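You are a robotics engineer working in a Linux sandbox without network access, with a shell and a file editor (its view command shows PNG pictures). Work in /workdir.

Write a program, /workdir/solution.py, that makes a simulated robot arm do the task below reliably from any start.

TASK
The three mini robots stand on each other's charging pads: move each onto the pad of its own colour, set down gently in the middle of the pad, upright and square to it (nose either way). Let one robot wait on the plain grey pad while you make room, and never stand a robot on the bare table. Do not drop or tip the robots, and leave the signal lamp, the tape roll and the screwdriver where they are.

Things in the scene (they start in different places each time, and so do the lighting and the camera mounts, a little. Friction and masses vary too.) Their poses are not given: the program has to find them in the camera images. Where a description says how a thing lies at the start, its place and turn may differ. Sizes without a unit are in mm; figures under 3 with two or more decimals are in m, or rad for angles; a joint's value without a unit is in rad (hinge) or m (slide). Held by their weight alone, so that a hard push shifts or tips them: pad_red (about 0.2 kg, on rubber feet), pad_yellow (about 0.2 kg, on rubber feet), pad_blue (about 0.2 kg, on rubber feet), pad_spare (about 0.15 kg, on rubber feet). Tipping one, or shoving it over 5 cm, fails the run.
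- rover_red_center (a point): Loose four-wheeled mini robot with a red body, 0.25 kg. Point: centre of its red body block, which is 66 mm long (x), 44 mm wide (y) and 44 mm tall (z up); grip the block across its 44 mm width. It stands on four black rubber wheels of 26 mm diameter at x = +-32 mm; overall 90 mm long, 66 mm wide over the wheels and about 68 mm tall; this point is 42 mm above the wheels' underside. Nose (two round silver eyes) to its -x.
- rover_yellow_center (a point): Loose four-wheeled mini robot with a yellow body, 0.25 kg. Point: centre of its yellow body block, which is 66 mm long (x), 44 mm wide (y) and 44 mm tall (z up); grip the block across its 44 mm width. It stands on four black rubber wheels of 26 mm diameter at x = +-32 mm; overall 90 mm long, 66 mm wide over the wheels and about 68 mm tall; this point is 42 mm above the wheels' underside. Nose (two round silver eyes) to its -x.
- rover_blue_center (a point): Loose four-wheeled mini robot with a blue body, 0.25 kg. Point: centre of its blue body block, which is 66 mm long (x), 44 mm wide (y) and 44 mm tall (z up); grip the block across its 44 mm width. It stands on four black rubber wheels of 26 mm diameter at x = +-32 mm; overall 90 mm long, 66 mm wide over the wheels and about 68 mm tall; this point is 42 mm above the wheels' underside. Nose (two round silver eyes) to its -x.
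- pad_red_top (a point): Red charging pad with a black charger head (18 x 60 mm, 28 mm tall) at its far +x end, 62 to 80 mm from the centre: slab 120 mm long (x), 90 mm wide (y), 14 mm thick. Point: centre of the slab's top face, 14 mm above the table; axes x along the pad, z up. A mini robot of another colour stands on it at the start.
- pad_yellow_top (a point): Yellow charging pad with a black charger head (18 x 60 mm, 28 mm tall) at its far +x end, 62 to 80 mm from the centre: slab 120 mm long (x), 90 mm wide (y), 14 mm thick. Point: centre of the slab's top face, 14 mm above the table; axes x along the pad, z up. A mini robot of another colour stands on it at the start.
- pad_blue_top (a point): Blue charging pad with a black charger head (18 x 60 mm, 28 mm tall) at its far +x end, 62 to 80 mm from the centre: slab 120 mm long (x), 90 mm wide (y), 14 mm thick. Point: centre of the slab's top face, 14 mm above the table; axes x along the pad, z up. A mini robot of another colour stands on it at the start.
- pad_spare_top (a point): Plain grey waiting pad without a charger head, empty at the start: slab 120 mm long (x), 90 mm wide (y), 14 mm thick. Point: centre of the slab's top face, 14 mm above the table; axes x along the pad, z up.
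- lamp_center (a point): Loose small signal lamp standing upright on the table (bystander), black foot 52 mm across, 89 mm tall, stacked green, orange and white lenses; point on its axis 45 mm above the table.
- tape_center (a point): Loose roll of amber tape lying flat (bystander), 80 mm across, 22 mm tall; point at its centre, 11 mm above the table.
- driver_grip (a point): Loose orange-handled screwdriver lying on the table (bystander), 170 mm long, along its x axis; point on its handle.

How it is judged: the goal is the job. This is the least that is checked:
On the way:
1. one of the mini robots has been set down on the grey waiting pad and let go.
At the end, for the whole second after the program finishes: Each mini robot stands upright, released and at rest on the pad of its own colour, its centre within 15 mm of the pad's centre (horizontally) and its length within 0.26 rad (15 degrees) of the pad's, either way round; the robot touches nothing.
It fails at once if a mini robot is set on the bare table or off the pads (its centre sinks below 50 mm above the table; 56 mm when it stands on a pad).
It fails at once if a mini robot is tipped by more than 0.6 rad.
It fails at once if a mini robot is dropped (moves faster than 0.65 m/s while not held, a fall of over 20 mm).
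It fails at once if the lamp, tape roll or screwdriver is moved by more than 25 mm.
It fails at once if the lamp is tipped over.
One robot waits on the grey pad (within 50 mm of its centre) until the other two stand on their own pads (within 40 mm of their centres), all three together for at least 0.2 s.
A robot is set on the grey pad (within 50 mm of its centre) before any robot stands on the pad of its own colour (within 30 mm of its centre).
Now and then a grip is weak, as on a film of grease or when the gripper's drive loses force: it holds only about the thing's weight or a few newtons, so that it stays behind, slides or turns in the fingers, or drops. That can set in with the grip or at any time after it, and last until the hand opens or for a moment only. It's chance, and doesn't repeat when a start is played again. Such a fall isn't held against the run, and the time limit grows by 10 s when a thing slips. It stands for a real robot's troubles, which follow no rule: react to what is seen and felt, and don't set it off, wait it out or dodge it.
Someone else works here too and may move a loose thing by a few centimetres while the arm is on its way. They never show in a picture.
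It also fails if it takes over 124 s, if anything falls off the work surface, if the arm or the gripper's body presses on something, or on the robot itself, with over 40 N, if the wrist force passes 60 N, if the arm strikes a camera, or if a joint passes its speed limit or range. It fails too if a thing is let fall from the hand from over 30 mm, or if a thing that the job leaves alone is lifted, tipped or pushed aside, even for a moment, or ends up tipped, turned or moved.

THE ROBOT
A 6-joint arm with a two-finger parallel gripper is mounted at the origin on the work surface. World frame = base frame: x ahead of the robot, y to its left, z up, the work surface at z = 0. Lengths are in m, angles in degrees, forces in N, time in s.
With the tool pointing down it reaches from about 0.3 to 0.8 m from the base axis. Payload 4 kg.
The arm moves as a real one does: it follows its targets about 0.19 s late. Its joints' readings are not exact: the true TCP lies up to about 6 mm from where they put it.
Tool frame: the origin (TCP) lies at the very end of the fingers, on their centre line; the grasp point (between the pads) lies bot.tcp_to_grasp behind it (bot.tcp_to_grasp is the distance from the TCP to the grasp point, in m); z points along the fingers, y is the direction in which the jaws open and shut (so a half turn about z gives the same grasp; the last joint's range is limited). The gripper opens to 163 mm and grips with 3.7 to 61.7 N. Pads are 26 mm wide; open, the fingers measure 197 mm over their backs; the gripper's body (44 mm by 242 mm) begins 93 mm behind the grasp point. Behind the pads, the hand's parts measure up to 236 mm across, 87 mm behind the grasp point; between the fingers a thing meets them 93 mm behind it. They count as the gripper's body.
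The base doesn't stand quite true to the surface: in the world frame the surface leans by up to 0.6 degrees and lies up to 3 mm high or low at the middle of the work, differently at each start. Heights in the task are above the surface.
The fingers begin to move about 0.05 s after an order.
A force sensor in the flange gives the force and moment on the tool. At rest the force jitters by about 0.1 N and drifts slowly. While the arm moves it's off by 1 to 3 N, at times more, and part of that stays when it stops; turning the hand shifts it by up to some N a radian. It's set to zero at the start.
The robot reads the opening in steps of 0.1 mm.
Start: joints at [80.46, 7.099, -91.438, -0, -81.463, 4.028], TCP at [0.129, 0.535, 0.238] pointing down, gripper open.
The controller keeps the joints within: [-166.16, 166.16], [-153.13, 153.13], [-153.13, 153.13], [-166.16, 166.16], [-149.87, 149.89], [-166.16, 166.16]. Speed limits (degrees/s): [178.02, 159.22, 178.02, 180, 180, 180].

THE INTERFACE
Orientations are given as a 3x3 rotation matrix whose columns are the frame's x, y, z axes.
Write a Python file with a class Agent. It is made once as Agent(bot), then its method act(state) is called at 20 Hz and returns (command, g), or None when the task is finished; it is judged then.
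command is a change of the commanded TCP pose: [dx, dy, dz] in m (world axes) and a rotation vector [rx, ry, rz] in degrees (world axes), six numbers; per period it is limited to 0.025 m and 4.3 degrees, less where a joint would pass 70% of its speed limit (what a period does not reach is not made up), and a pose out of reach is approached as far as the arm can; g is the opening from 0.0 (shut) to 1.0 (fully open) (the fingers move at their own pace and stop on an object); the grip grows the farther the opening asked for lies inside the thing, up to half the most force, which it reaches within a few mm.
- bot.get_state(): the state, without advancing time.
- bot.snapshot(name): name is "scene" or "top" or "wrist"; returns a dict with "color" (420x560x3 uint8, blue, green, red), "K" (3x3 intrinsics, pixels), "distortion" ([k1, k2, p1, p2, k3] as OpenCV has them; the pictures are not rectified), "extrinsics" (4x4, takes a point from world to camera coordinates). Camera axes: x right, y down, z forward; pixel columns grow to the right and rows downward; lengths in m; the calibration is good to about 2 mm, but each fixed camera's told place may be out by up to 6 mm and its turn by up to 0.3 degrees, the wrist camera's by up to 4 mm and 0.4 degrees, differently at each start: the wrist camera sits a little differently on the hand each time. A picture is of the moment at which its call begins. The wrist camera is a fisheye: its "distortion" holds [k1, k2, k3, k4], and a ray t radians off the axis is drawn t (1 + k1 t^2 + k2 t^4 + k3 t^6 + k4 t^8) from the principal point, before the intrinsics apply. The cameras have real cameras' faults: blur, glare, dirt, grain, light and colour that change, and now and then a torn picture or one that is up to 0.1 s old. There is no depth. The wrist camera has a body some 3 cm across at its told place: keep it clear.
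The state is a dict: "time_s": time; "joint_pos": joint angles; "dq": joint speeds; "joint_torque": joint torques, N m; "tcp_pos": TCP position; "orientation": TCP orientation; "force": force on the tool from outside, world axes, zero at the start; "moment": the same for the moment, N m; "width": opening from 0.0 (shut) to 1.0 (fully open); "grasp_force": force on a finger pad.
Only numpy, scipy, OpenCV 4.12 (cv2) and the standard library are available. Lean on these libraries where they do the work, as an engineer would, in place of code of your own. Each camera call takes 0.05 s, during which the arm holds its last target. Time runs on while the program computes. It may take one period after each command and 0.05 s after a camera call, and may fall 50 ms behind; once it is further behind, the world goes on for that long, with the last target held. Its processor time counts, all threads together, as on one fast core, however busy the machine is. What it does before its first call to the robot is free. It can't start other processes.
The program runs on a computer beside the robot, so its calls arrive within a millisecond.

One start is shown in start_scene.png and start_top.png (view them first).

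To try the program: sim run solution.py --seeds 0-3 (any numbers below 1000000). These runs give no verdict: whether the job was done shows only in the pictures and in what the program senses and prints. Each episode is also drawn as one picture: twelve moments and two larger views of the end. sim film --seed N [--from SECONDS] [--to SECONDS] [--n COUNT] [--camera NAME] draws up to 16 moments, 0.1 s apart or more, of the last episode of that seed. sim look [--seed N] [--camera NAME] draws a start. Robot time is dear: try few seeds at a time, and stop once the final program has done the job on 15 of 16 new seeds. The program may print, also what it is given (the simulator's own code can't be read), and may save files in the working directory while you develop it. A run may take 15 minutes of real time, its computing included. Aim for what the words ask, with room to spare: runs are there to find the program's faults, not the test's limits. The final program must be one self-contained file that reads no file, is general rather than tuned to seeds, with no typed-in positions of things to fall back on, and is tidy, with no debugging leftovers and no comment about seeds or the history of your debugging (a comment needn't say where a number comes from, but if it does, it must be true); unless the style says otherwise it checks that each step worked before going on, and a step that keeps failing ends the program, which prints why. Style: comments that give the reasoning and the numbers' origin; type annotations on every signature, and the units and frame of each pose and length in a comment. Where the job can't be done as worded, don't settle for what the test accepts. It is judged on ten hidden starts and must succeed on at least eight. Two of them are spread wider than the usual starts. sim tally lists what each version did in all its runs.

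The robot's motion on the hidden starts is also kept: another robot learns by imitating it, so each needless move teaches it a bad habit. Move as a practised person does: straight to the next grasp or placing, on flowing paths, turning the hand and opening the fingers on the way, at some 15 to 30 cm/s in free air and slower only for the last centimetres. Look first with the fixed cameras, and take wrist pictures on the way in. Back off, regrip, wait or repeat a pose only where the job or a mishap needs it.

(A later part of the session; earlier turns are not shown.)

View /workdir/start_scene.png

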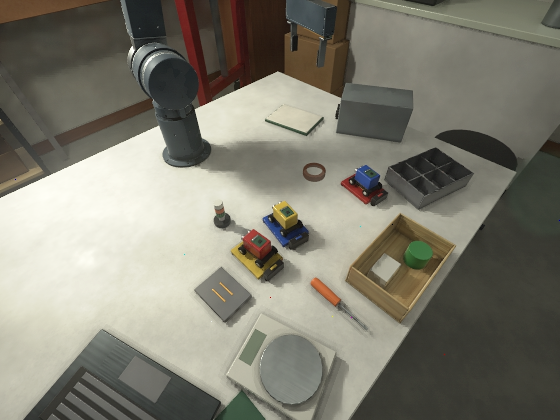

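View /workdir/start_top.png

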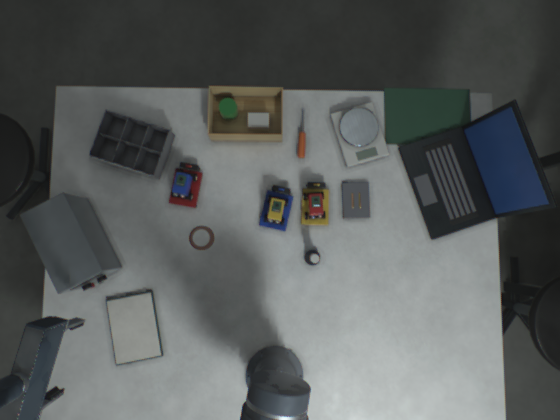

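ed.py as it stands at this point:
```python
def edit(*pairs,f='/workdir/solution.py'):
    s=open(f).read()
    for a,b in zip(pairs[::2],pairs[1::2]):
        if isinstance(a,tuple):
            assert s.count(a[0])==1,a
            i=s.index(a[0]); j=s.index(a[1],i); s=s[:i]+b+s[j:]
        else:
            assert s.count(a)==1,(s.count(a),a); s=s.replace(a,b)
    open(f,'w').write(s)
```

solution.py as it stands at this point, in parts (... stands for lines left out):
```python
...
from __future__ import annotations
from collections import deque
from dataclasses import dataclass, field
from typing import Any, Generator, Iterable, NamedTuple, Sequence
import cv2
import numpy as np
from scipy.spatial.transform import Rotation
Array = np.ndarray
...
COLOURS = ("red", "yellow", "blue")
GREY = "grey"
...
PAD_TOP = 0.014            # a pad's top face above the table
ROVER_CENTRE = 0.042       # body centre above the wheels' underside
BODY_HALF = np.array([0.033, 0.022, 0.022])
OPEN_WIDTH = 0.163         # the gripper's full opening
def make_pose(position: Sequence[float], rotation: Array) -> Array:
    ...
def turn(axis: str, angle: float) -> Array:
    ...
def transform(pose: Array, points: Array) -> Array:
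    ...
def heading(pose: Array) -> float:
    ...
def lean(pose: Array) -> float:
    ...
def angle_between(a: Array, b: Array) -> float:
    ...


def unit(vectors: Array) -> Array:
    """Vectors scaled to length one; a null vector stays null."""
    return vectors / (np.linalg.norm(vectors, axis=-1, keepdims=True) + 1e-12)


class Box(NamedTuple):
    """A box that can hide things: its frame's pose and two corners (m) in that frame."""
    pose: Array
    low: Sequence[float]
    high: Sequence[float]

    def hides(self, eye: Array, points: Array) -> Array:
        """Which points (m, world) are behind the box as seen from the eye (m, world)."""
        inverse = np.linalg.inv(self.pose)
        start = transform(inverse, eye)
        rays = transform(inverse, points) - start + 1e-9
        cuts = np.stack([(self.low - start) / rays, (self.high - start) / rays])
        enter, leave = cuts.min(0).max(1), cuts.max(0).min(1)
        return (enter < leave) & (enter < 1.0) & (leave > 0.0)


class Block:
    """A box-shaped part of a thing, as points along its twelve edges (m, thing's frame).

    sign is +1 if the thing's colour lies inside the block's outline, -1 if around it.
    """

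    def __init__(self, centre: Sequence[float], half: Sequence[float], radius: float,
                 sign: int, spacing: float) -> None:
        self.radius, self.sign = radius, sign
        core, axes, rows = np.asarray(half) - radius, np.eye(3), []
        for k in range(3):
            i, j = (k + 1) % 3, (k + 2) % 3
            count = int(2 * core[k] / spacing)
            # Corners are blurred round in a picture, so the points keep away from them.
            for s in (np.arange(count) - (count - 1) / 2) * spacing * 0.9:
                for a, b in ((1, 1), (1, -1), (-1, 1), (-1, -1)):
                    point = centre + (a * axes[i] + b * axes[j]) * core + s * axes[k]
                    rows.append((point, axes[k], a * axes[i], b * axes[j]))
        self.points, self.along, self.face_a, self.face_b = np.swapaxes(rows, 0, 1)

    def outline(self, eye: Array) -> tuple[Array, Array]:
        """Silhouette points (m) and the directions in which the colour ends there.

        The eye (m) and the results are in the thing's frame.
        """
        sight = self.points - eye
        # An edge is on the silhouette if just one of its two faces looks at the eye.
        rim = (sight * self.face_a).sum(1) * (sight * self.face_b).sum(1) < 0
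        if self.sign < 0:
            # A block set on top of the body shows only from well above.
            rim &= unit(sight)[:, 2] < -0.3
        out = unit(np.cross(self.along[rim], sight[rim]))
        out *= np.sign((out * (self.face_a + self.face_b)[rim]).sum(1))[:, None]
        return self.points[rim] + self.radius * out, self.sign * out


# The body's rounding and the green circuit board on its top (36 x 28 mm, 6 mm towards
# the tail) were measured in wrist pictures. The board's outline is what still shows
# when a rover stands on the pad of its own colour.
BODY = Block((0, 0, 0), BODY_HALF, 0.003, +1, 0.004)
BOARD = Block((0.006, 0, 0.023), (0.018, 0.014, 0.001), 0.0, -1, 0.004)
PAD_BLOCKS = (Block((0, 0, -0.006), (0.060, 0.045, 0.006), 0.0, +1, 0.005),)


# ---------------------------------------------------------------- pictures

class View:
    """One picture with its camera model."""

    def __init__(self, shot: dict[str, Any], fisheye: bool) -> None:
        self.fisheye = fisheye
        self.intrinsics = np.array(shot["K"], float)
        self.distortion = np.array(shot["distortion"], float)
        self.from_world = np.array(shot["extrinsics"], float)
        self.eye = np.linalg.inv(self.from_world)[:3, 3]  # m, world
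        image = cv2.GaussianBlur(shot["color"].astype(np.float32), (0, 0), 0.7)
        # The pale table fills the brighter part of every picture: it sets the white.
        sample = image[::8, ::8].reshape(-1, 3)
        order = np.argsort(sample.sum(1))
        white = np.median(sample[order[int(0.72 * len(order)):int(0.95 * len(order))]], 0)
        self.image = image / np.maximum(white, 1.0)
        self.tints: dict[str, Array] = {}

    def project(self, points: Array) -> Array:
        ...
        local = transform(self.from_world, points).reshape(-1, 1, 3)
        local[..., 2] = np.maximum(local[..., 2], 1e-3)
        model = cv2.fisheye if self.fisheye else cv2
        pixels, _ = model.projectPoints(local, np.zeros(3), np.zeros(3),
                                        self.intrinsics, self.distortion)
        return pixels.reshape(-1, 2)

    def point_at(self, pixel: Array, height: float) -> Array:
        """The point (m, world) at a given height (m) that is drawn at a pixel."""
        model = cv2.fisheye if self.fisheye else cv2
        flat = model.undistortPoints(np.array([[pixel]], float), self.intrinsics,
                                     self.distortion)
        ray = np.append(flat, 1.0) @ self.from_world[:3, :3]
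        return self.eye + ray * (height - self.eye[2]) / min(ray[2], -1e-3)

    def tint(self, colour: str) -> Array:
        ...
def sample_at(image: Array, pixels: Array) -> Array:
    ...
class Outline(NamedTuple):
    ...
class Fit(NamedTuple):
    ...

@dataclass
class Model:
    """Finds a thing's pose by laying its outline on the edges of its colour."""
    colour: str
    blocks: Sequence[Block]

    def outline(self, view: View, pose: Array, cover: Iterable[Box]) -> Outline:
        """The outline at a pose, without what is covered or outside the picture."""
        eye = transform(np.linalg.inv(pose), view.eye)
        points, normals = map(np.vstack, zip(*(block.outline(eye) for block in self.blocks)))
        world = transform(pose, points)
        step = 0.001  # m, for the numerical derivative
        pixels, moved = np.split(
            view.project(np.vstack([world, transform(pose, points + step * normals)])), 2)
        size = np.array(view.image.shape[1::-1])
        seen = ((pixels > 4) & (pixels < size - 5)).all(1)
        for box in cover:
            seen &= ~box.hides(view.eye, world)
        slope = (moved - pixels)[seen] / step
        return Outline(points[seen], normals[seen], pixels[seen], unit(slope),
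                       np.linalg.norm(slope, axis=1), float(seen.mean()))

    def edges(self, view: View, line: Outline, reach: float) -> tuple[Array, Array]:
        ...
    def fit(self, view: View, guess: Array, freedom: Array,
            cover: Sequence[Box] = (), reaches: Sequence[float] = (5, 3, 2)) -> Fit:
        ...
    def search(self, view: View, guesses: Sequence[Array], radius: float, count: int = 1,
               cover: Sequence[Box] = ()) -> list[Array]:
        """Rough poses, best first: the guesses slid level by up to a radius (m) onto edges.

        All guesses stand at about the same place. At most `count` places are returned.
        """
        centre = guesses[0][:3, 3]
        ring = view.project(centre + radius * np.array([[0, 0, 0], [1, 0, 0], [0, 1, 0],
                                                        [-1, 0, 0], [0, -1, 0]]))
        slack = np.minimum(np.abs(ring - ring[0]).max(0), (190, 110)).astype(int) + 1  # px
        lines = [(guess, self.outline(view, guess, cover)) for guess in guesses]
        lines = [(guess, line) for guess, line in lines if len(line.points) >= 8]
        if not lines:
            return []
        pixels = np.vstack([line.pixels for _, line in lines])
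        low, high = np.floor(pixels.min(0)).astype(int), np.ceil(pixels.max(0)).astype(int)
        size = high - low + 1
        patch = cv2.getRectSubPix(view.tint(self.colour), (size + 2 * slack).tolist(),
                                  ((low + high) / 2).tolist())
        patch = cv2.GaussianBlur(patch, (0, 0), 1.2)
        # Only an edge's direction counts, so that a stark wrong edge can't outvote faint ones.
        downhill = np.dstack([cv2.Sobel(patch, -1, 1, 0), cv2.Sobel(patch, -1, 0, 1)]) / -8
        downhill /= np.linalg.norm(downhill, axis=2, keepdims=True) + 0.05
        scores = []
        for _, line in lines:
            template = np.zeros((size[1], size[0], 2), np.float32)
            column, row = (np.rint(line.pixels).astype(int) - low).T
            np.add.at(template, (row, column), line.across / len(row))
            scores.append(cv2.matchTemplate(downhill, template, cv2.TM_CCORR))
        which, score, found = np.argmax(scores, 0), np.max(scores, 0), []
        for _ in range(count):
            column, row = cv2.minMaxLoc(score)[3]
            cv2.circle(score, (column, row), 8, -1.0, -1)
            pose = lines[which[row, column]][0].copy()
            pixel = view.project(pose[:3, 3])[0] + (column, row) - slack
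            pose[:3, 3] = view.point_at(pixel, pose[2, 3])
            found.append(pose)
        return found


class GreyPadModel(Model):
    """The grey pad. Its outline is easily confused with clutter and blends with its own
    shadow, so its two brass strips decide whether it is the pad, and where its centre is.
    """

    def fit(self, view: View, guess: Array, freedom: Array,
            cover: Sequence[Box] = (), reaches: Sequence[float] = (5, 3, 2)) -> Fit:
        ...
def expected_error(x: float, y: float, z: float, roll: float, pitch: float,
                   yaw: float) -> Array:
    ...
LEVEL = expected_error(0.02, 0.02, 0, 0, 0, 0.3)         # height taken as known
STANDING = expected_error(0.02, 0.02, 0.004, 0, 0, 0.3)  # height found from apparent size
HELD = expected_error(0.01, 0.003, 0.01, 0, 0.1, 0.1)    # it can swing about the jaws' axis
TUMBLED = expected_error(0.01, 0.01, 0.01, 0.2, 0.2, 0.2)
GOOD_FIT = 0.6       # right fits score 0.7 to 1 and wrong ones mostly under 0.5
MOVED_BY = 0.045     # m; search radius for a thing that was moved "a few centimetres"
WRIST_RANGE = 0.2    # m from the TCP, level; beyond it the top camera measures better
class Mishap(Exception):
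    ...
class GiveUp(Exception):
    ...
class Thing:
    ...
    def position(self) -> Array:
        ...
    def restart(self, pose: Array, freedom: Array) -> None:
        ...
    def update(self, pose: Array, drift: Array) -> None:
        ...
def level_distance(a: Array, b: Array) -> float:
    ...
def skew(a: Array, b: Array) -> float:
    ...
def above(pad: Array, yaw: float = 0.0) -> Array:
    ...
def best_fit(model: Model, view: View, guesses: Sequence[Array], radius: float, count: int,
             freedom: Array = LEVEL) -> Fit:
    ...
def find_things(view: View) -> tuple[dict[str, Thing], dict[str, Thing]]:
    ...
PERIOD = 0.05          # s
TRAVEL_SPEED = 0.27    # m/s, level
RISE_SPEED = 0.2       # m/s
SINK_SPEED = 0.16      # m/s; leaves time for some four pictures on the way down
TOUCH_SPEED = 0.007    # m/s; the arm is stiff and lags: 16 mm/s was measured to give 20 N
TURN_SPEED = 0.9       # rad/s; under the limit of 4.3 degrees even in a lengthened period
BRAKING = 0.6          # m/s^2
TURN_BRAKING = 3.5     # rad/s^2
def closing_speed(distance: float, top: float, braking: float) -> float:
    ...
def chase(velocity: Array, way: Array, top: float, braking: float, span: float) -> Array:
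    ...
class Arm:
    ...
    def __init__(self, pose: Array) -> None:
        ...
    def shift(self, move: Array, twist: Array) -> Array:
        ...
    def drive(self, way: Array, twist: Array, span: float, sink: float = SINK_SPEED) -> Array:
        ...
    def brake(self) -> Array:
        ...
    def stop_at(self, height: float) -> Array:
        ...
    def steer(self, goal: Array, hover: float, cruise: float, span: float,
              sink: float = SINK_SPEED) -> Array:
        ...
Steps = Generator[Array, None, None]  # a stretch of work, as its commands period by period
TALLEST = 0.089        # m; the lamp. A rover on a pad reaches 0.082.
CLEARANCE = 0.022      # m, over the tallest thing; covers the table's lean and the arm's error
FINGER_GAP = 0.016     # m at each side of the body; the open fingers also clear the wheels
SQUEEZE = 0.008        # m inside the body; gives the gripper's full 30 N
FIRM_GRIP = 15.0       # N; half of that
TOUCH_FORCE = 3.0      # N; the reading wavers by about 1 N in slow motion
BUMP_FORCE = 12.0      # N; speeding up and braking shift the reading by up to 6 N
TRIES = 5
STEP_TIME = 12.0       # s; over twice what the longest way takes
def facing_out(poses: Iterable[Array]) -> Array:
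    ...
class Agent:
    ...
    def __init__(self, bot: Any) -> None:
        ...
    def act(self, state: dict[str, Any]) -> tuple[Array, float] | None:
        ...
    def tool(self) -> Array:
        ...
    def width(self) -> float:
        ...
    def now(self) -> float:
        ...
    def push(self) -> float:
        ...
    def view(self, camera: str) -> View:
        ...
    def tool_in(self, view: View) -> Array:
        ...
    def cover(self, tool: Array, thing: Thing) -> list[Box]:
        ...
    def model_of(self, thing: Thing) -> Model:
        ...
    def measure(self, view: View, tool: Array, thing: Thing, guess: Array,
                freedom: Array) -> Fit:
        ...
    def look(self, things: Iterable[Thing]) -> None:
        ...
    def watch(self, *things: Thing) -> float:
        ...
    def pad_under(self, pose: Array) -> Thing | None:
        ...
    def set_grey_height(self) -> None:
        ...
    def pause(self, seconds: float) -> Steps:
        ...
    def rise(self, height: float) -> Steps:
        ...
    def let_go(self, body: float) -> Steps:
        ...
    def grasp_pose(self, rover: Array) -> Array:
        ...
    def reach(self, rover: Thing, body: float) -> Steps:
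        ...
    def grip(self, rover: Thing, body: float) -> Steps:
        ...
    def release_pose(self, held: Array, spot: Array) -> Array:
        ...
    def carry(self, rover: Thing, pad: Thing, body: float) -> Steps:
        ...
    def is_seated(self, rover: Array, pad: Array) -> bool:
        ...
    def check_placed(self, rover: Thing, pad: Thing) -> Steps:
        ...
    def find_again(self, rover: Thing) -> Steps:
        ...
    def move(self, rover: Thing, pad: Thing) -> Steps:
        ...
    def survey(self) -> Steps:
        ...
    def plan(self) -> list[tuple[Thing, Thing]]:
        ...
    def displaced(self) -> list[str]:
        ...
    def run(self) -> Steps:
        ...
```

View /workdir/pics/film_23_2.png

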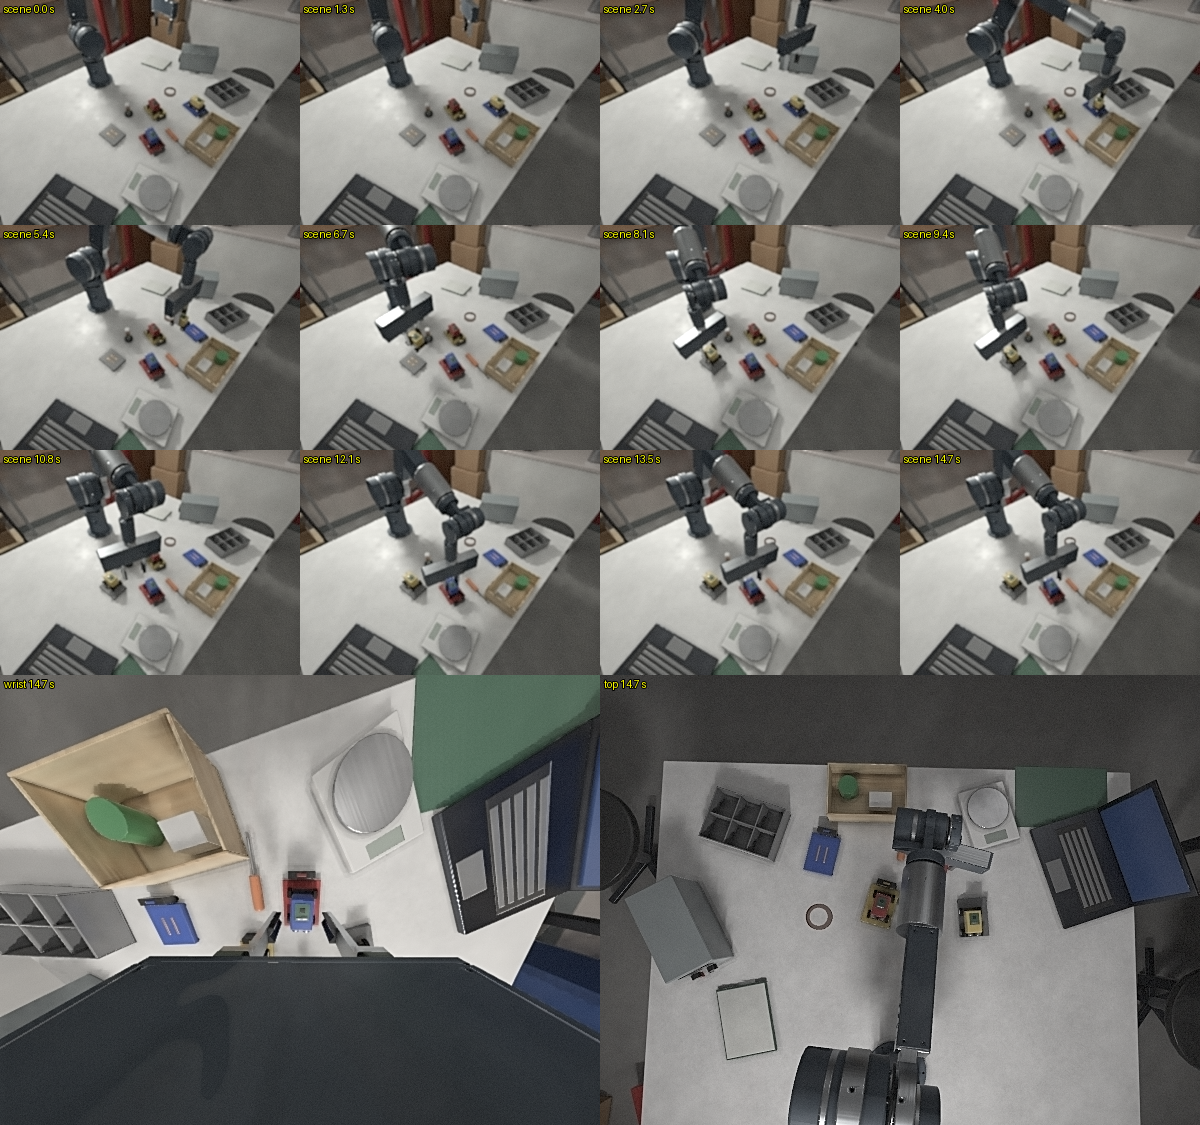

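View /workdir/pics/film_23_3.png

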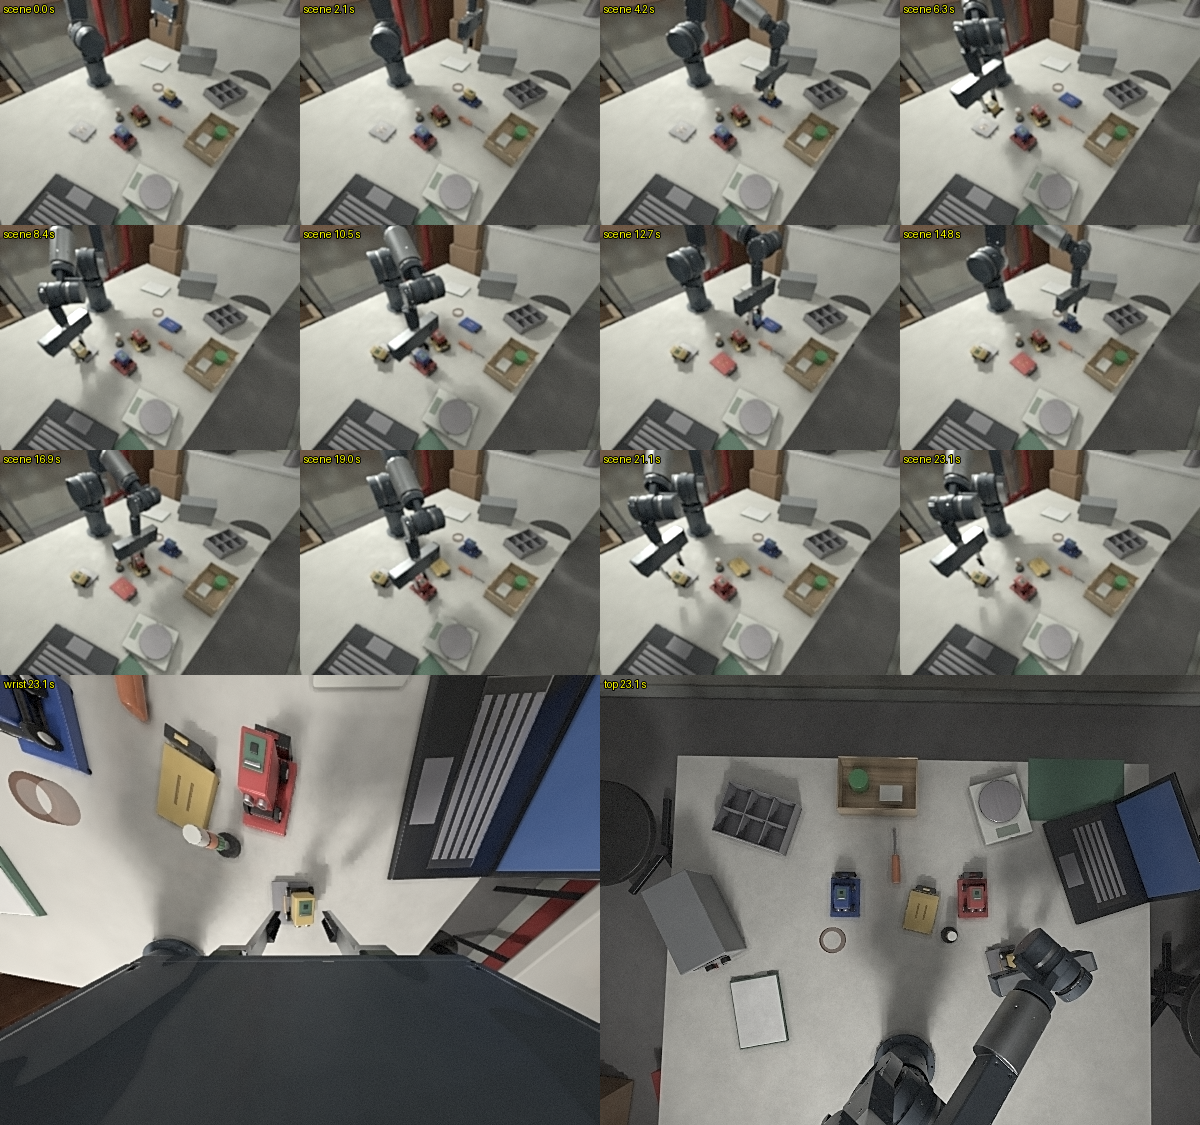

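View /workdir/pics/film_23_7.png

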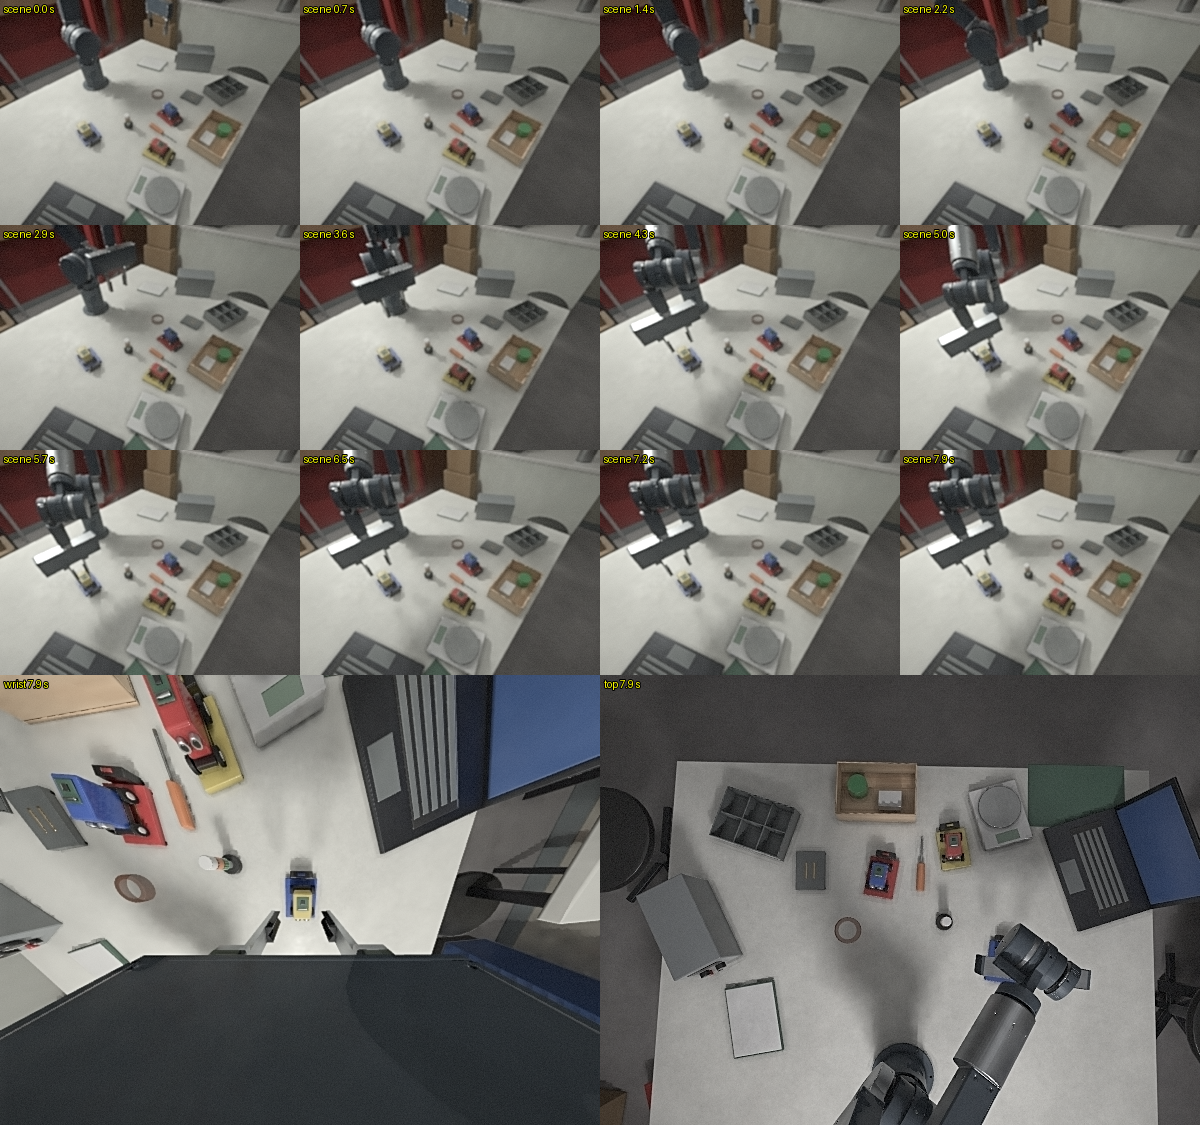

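```bash
cd /workdir; python3 - <<'E'
import pickle,numpy as np,cv2
rows=[]
for id,t0 in(('6469d9',6.3),('85c3da',6.0),('97805e',4.4),('5cb711',4.5),('115c8f',5.6)):
    L,I,M=pickle.load(open(f'data/r_{id}.pkl','rb'))
    o=[]
    for t,c,s,st in I:
        if t>=t0 and len(o)<5:
            x=cv2.resize(s['color'][120:320,180:380],None,fx=1.8,fy=1.8,interpolation=cv2.INTER_CUBIC);cv2.putText(x,f"{t:.2f} z{st['tcp_pos'][2]:.3f}",(5,20),0,.6,(255,255,0),2);o.append(x)
    rows.append(np.hstack(o))
cv2.imwrite('m.png',np.vstack(rows))
E
python3 an.py 85c3da m 19.5 22 | grep rover
```

View /workdir/m.png

```text
19.96 wrist tcp [ 472.6 -231.2  128.3] rover yellow   [ 321.6 -328.5   51.7] [15.7  0.   0. ] q0.76 s0.26
20.16 wrist tcp [ 428.4 -260.4  135.8] rover yellow   [ 325.7 -328.8   60. ] [15.1  0.   0. ] q0.57 s0.76
20.36 wrist tcp [ 383.7 -289.8  136.6] rover yellow   [ 320.9 -334.5   49.4] [16. -0.  0.] q0.49 s1.00
20.56 wrist tcp [ 347.7 -313.4  130.5] rover yellow   [ 320.8 -333.2   51.6] [22.1  0.   0. ] q0.48 s1.00
20.76 wrist tcp [ 326.7 -325.9  108. ] rover yellow   [ 320.5 -333.5   51.9] [21.7  0.   0. ] q0.55 s1.00
20.96 wrist tcp [ 318.9 -329.    93.4] rover yellow   [ 320.4 -333.7   51.4] [21.2  0.   0. ] q0.53 s1.00
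21.16 wrist tcp [ 318.5 -329.9   91.6] rover yellow   [ 320.4 -333.7   51.5] [21.3  0.   0. ] q0.53 s1.00
```

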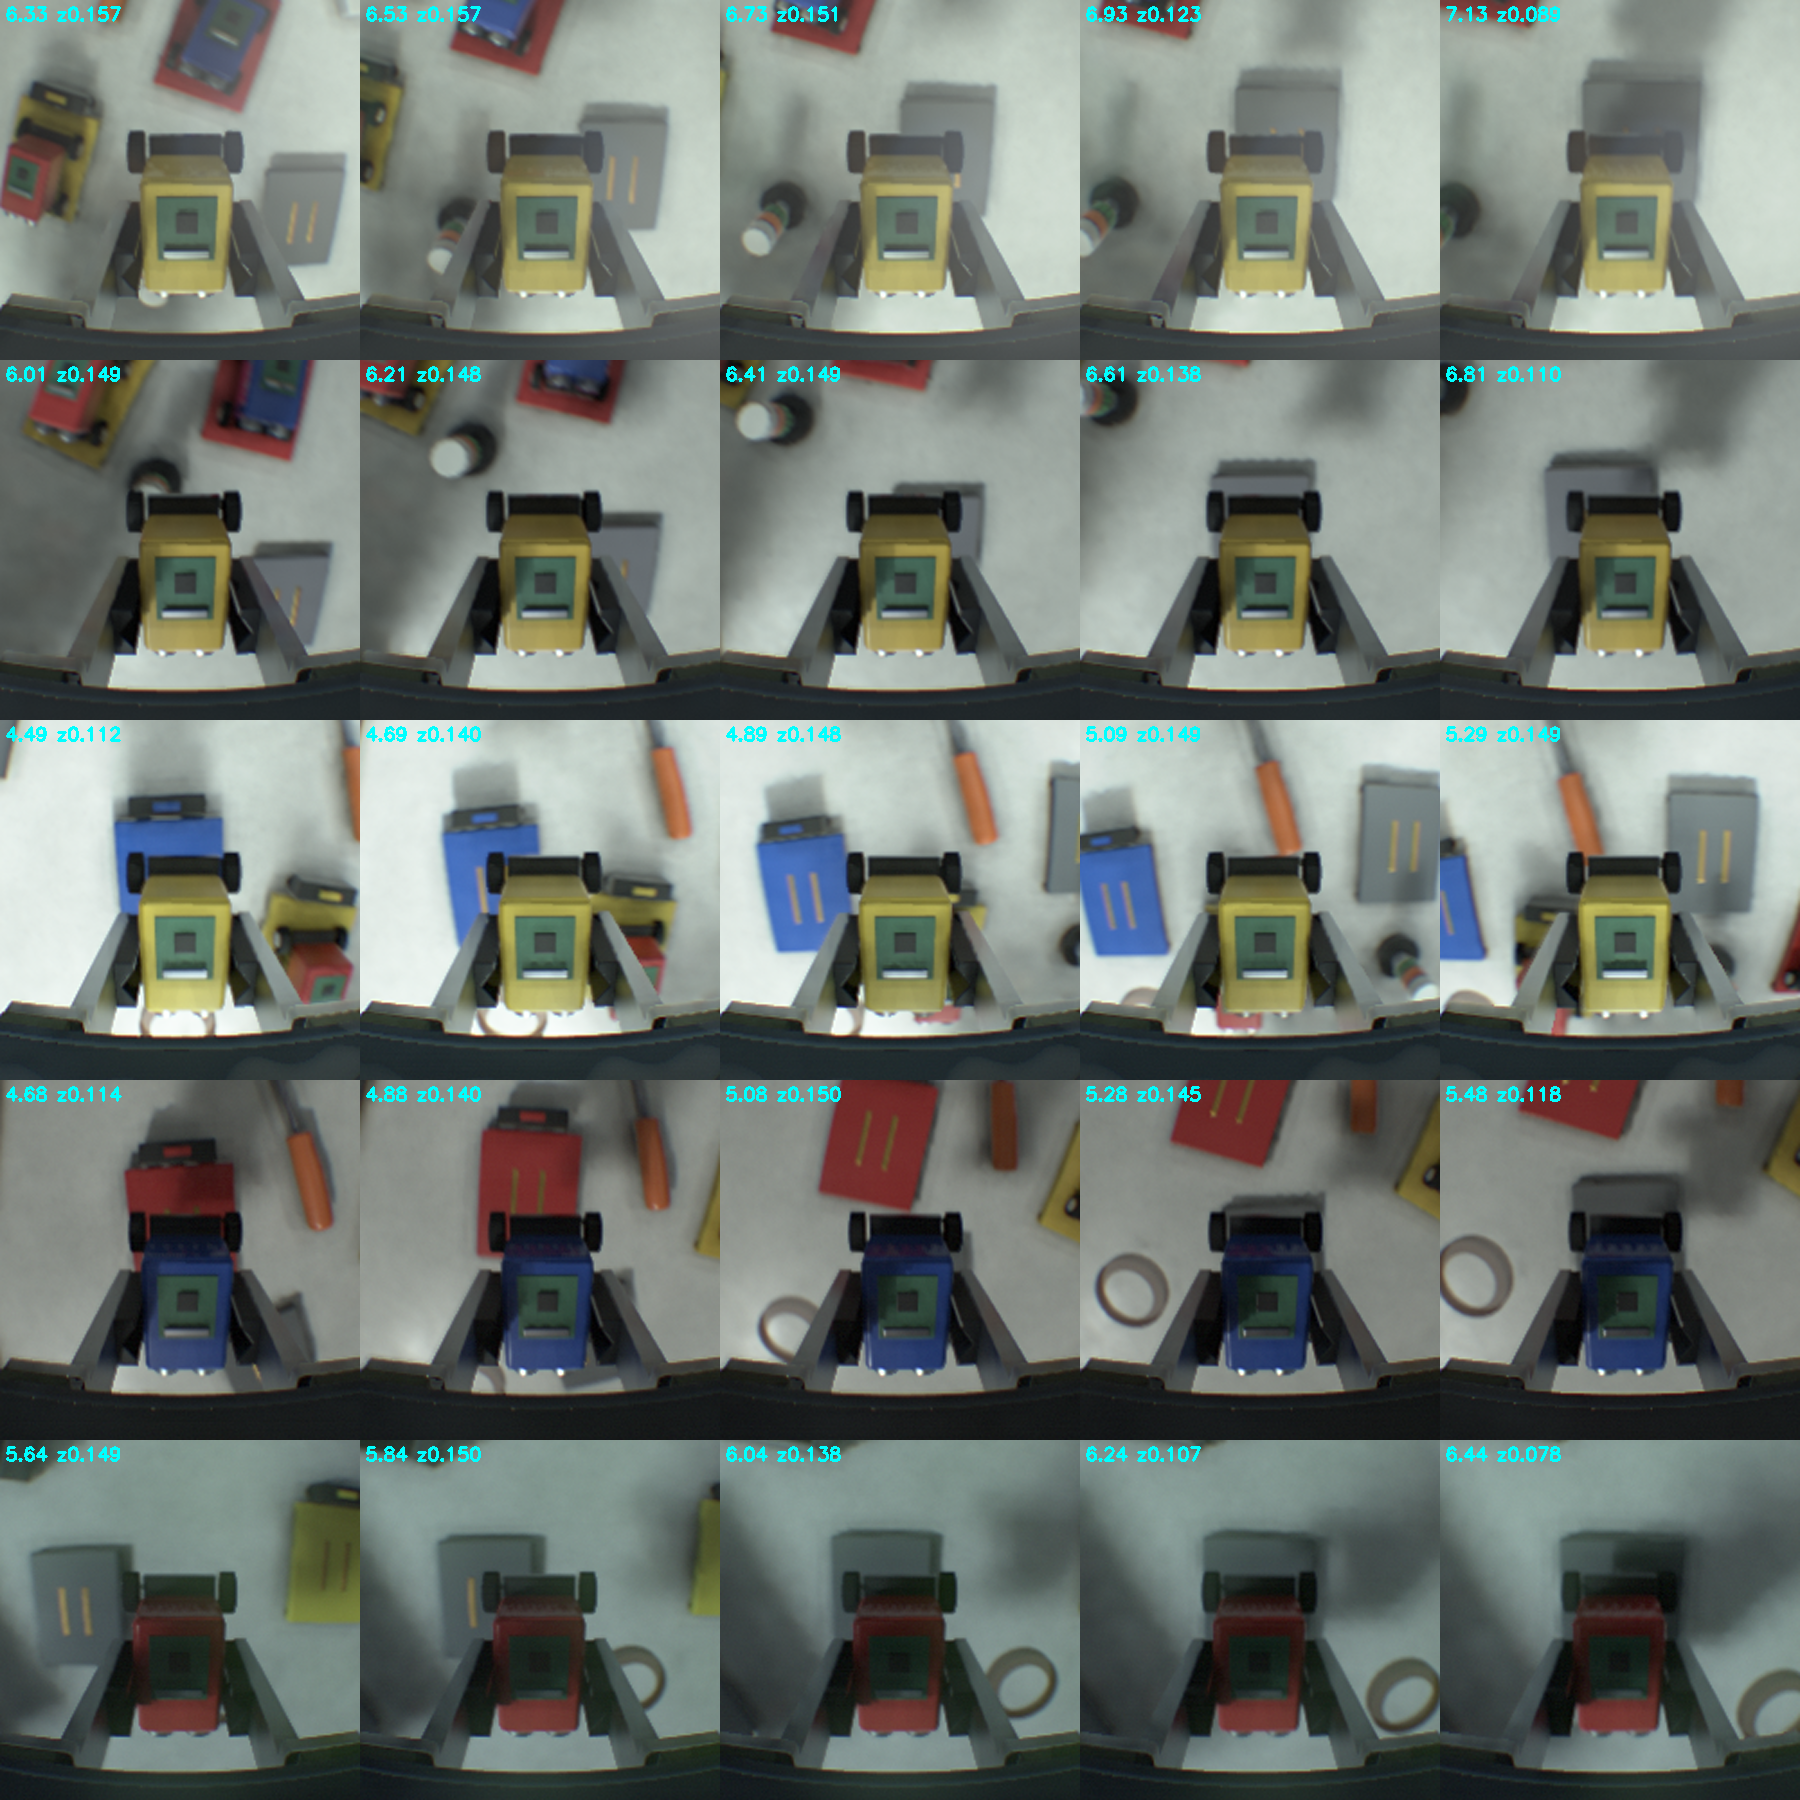

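```bash
cd /workdir; python3 - <<'E'
from ed import edit
edit(("class GreyPadModel(Model):","\n\n# -------"),'''def find_strips(view: View, guess: Array, radius: float, cover: Sequence[Box] = ()) -> Fit:
    """The grey pad's pose, slid by up to a radius (m) onto its two brass strips.

    Its outline is easily confused with clutter and blends with its shadow; the strips tell
    whether it is the pad, and where its centre is. The quality is their squared correlation.
    """
    cell = 0.002  # m per sample of the pad's face
    slack = int(radius / cell)
    x, y = np.meshgrid(np.arange(-18 - slack, 19 + slack) * cell,
                       np.arange(-12 - slack, 13 + slack) * cell, indexing="ij")
    grid = np.dstack([x, y, 0 * x])  # m, pad's frame
    face = sample_at(view.image,
                     view.project(transform(guess, grid.reshape(-1, 3))).reshape(*x.shape, 2))
    # The strips are 52 mm long and 12 mm off the centre line (measured in pictures).
    strips = ((np.abs(x) < 0.027) & (np.abs(np.abs(y) - 0.012) < 0.001)).astype(np.float32)

    def ridges(image: Array) -> Array:
        """Fine detail only, without the slopes of shadow and glare."""
        return cv2.GaussianBlur(image, (0, 0), 1.0) - cv2.GaussianBlur(image, (0, 0), 4.0)

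    template = ridges(cv2.GaussianBlur(strips, (0, 0), 1.0))[slack:-slack, slack:-slack]
    # Brass shows as warmer than the pad or, where it glints, as brighter.
    likeness = np.maximum(*(cv2.matchTemplate(ridges(image), template, cv2.TM_CCOEFF_NORMED)
                            for image in (face[..., 2] - face[..., 0], face[..., 2].copy())))
    _, peak, _, (column, row) = cv2.minMaxLoc(likeness)
    middle = np.s_[row:row + template.shape[0]:3, column:column + template.shape[1]:3]
    share = 1 - hidden(cover, view.eye, transform(guess, grid[middle].reshape(-1, 3))).mean()
    # The other pads have strips too, but they are not grey around them.
    typical = np.median(face[middle], axis=(0, 1))
    is_grey = typical.min() > 0.6 * typical.max()
    shift = make_pose(((row - slack) * cell, (column - slack) * cell, 0), np.eye(3))
    return Fit(guess @ shift, is_grey * max(peak, 0.0) ** 2, float(share))
''',
("class Box(NamedTuple):","class Block:"),'''class Box(NamedTuple):
    """A box that can hide things: its frame's pose and two corners (m) in that frame."""
    pose: Array
    low: Sequence[float]
    high: Sequence[float]


def hidden(cover: Iterable[Box], eye: Array, points: Array) -> Array:
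    """Which points (m, world) are behind one of the boxes as seen from the eye (m, world)."""
    behind = np.zeros(len(points), bool)
    for box in cover:
        inverse = np.linalg.inv(box.pose)
        start = transform(inverse, eye)
        rays = transform(inverse, points) - start + 1e-9
        cuts = np.stack([(box.low - start) / rays, (box.high - start) / rays])
        enter, leave = cuts.min(0).max(1), cuts.max(0).min(1)
        behind |= (enter < leave) & (enter < 1.0) & (leave > 0.0)
    return behind


''',
'''        seen = ((pixels > 4) & (pixels < size - 5)).all(1)
        for box in cover:
            seen &= ~box.hides(view.eye, world)
''','''        seen = ((pixels > 4) & (pixels < size - 5)).all(1) & ~hidden(cover, view.eye, world)
''',
"cover: Iterable[Box]) -> Outline","cover: Sequence[Box] = ()) -> Outline",
("    def point_at(","    def tint("),'''    def points_at(self, pixels: Array, height: float) -> Array:
        """The points (m, world) at a given height (m) that are drawn at some pixels."""
        model = cv2.fisheye if self.fisheye else cv2
        flat = model.undistortPoints(np.array(pixels, float).reshape(-1, 1, 2),
                                     self.intrinsics, self.distortion)[:, 0]
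        rays = np.column_stack([flat, np.ones(len(flat))]) @ self.from_world[:3, :3]
        return self.eye + rays * (height - self.eye[2]) / np.minimum(rays[:, 2:], -1e-3)

''',
"view.point_at(pixel, pose[2, 3])","view.points_at(pixel, pose[2, 3])[0]",
"(guess, self.outline(view, guess, cover)) for","(guess, self.outline(view, guess)) for",
"        scores = []\n",'''        if cover:
            # The edges of what stands in front must not count; every fourth pixel is tested.
            coarse = np.dstack(np.meshgrid(*(np.arange(0, n, 4) for n in patch.shape[::-1])))
            free = ~hidden(cover, view.eye, view.points_at(coarse + low - slack, centre[2]))
            free = cv2.erode(free.reshape(coarse.shape[:2]).astype(np.float32), None)
            downhill *= cv2.resize(free, patch.shape[::-1])[..., None]
        scores = []
''',
'''    """One picture with its camera model."""

    def __init__(self, shot: dict[str, Any], fisheye: bool) -> None:''','''    """One picture with its camera model; offset (m, world) corrects the camera's place."""

    def __init__(self, shot: dict[str, Any], fisheye: bool, offset: Array) -> None:''',
'''np.array(shot["extrinsics"], float)
''','''np.array(shot["extrinsics"], float) @ make_pose(-offset, np.eye(3))
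''')
E
cat > t3.py <<'E'
from solution import *
import pickle,glob,time
np.set_printoptions(precision=1,suppress=True,linewidth=200)
Z=np.zeros(3)
for f in sorted(glob.glob('data/s_*')):
    d=pickle.load(open(f,'rb')); v=View(d['top'][0],False,Z); m=Model(GREY,PAD_BLOCKS)
    cand=m.search(v,[make_pose((.55,0,.014),turn('z',a)) for a in np.radians(np.arange(-90,90,12))],.6,20)
    fits=[find_strips(v,m.fit(v,p,LEVEL,reaches=(3,2)).pose,.016) for p in cand if .25<np.hypot(*p[:2,3])<.85]
    fits.sort(key=lambda f:-f.quality)
    t=time.process_time();o=''
    for k in (0,1):
        v=View(d['scene'][k],False,Z); F=find_strips(v,fits[0].pose,.045); o+=f' {F.quality:.2f} {(F.pose-fits[0].pose)[:2,3]*1e3}'
    # false-alarm level: away from the pad
    fa=max(find_strips(v,fits[0].pose@make_pose((a,b,0),np.eye(3)),.045).quality for a,b in((.09,0),(-.09,0),(0,.085),(0,-.085)))
    print(f[7:13],[round(f.quality,2) for f in fits[:3]],o,round(fa,2),round(time.process_time()-t,3))
E
OMP_NUM_THREADS=1 python3 t3.py
```

```text
0e61fc [np.float64(0.79), np.float64(0.26), np.float64(0.22)]  0.80 [10.  -0.4] 0.86 [10.  -0.4] 0.29 0.018
115c8f [np.float64(0.82), np.float64(0.28), np.float64(0.25)]  0.63 [  5.7 -10.2] 0.64 [  7.7 -12.2] 0.15 0.016
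48710c [np.float64(0.78), np.float64(0.18), np.float64(0.17)]  0.91 [1.3 4.3] 0.91 [1.3 4.3] 0.22 0.016
518e1d [np.float64(0.86), np.float64(0.28), np.float64(0.2)]  0.79 [ 5.  -5.2] 0.79 [ 5.  -5.2] 0.25 0.017
5cb711 [np.float64(0.86), np.float64(0.25), np.float64(0.14)]  0.72 [-1.6 -2.3] 0.67 [-1.6 -2.3] 0.22 0.017
6469d9 [np.float64(0.78), np.float64(0.18), np.float64(0.17)]  0.93 [-4.1  1.7] 0.93 [-4.1  1.7] 0.27 0.017
727c21 [np.float64(0.74), np.float64(0.17), np.float64(0.15)]  0.79 [-10.2   0.6] 0.77 [-10.2   0.6] 0.29 0.018
85c3da [np.float64(0.78), np.float64(0.3), np.float64(0.19)]  0.86 [7.7 2.1] 0.84 [7.7 2.1] 0.33 0.017
97805e [np.float64(0.85), np.float64(0.21), np.float64(0.19)]  0.87 [-1.6  4.2] 0.86 [-1.6  4.2] 0.23 0.016
c0f3ff [np.float64(0.81), np.float64(0.18), np.float64(0.17)]  0.89 [ 3.9 -4.1] 0.88 [ 3.9 -4.1] 0.21 0.014
c4403f [np.float64(0.82), np.float64(0.19), np.float64(0.18)]  0.67 [-0.4 10. ] 0.68 [-0.4 10. ] 0.25 0.017
c45512 [np.float64(0.81), np.float64(0.2), np.float64(0.16)]  0.76 [-0.  2.] 0.73 [-0.  2.] 0.27 0.018
dd3738 [np.float64(0.79), np.float64(0.23), np.float64(0.19)]  0.69 [-0.6 10.2] 0.68 [-0.6 10.2] 0.15 0.018
e85b5b [np.float64(0.85), np.float64(0.29), np.float64(0.17)]  0.77 [ 0.9 -3.9] 0.77 [ 0.9 -3.9] 0.14 0.018
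f72a83 [np.float64(0.72), np.float64(0.19), np.float64(0.18)]  0.74 [-6.1 -1.6] 0.74 [-6.1 -1.6] 0.23 0.017
```

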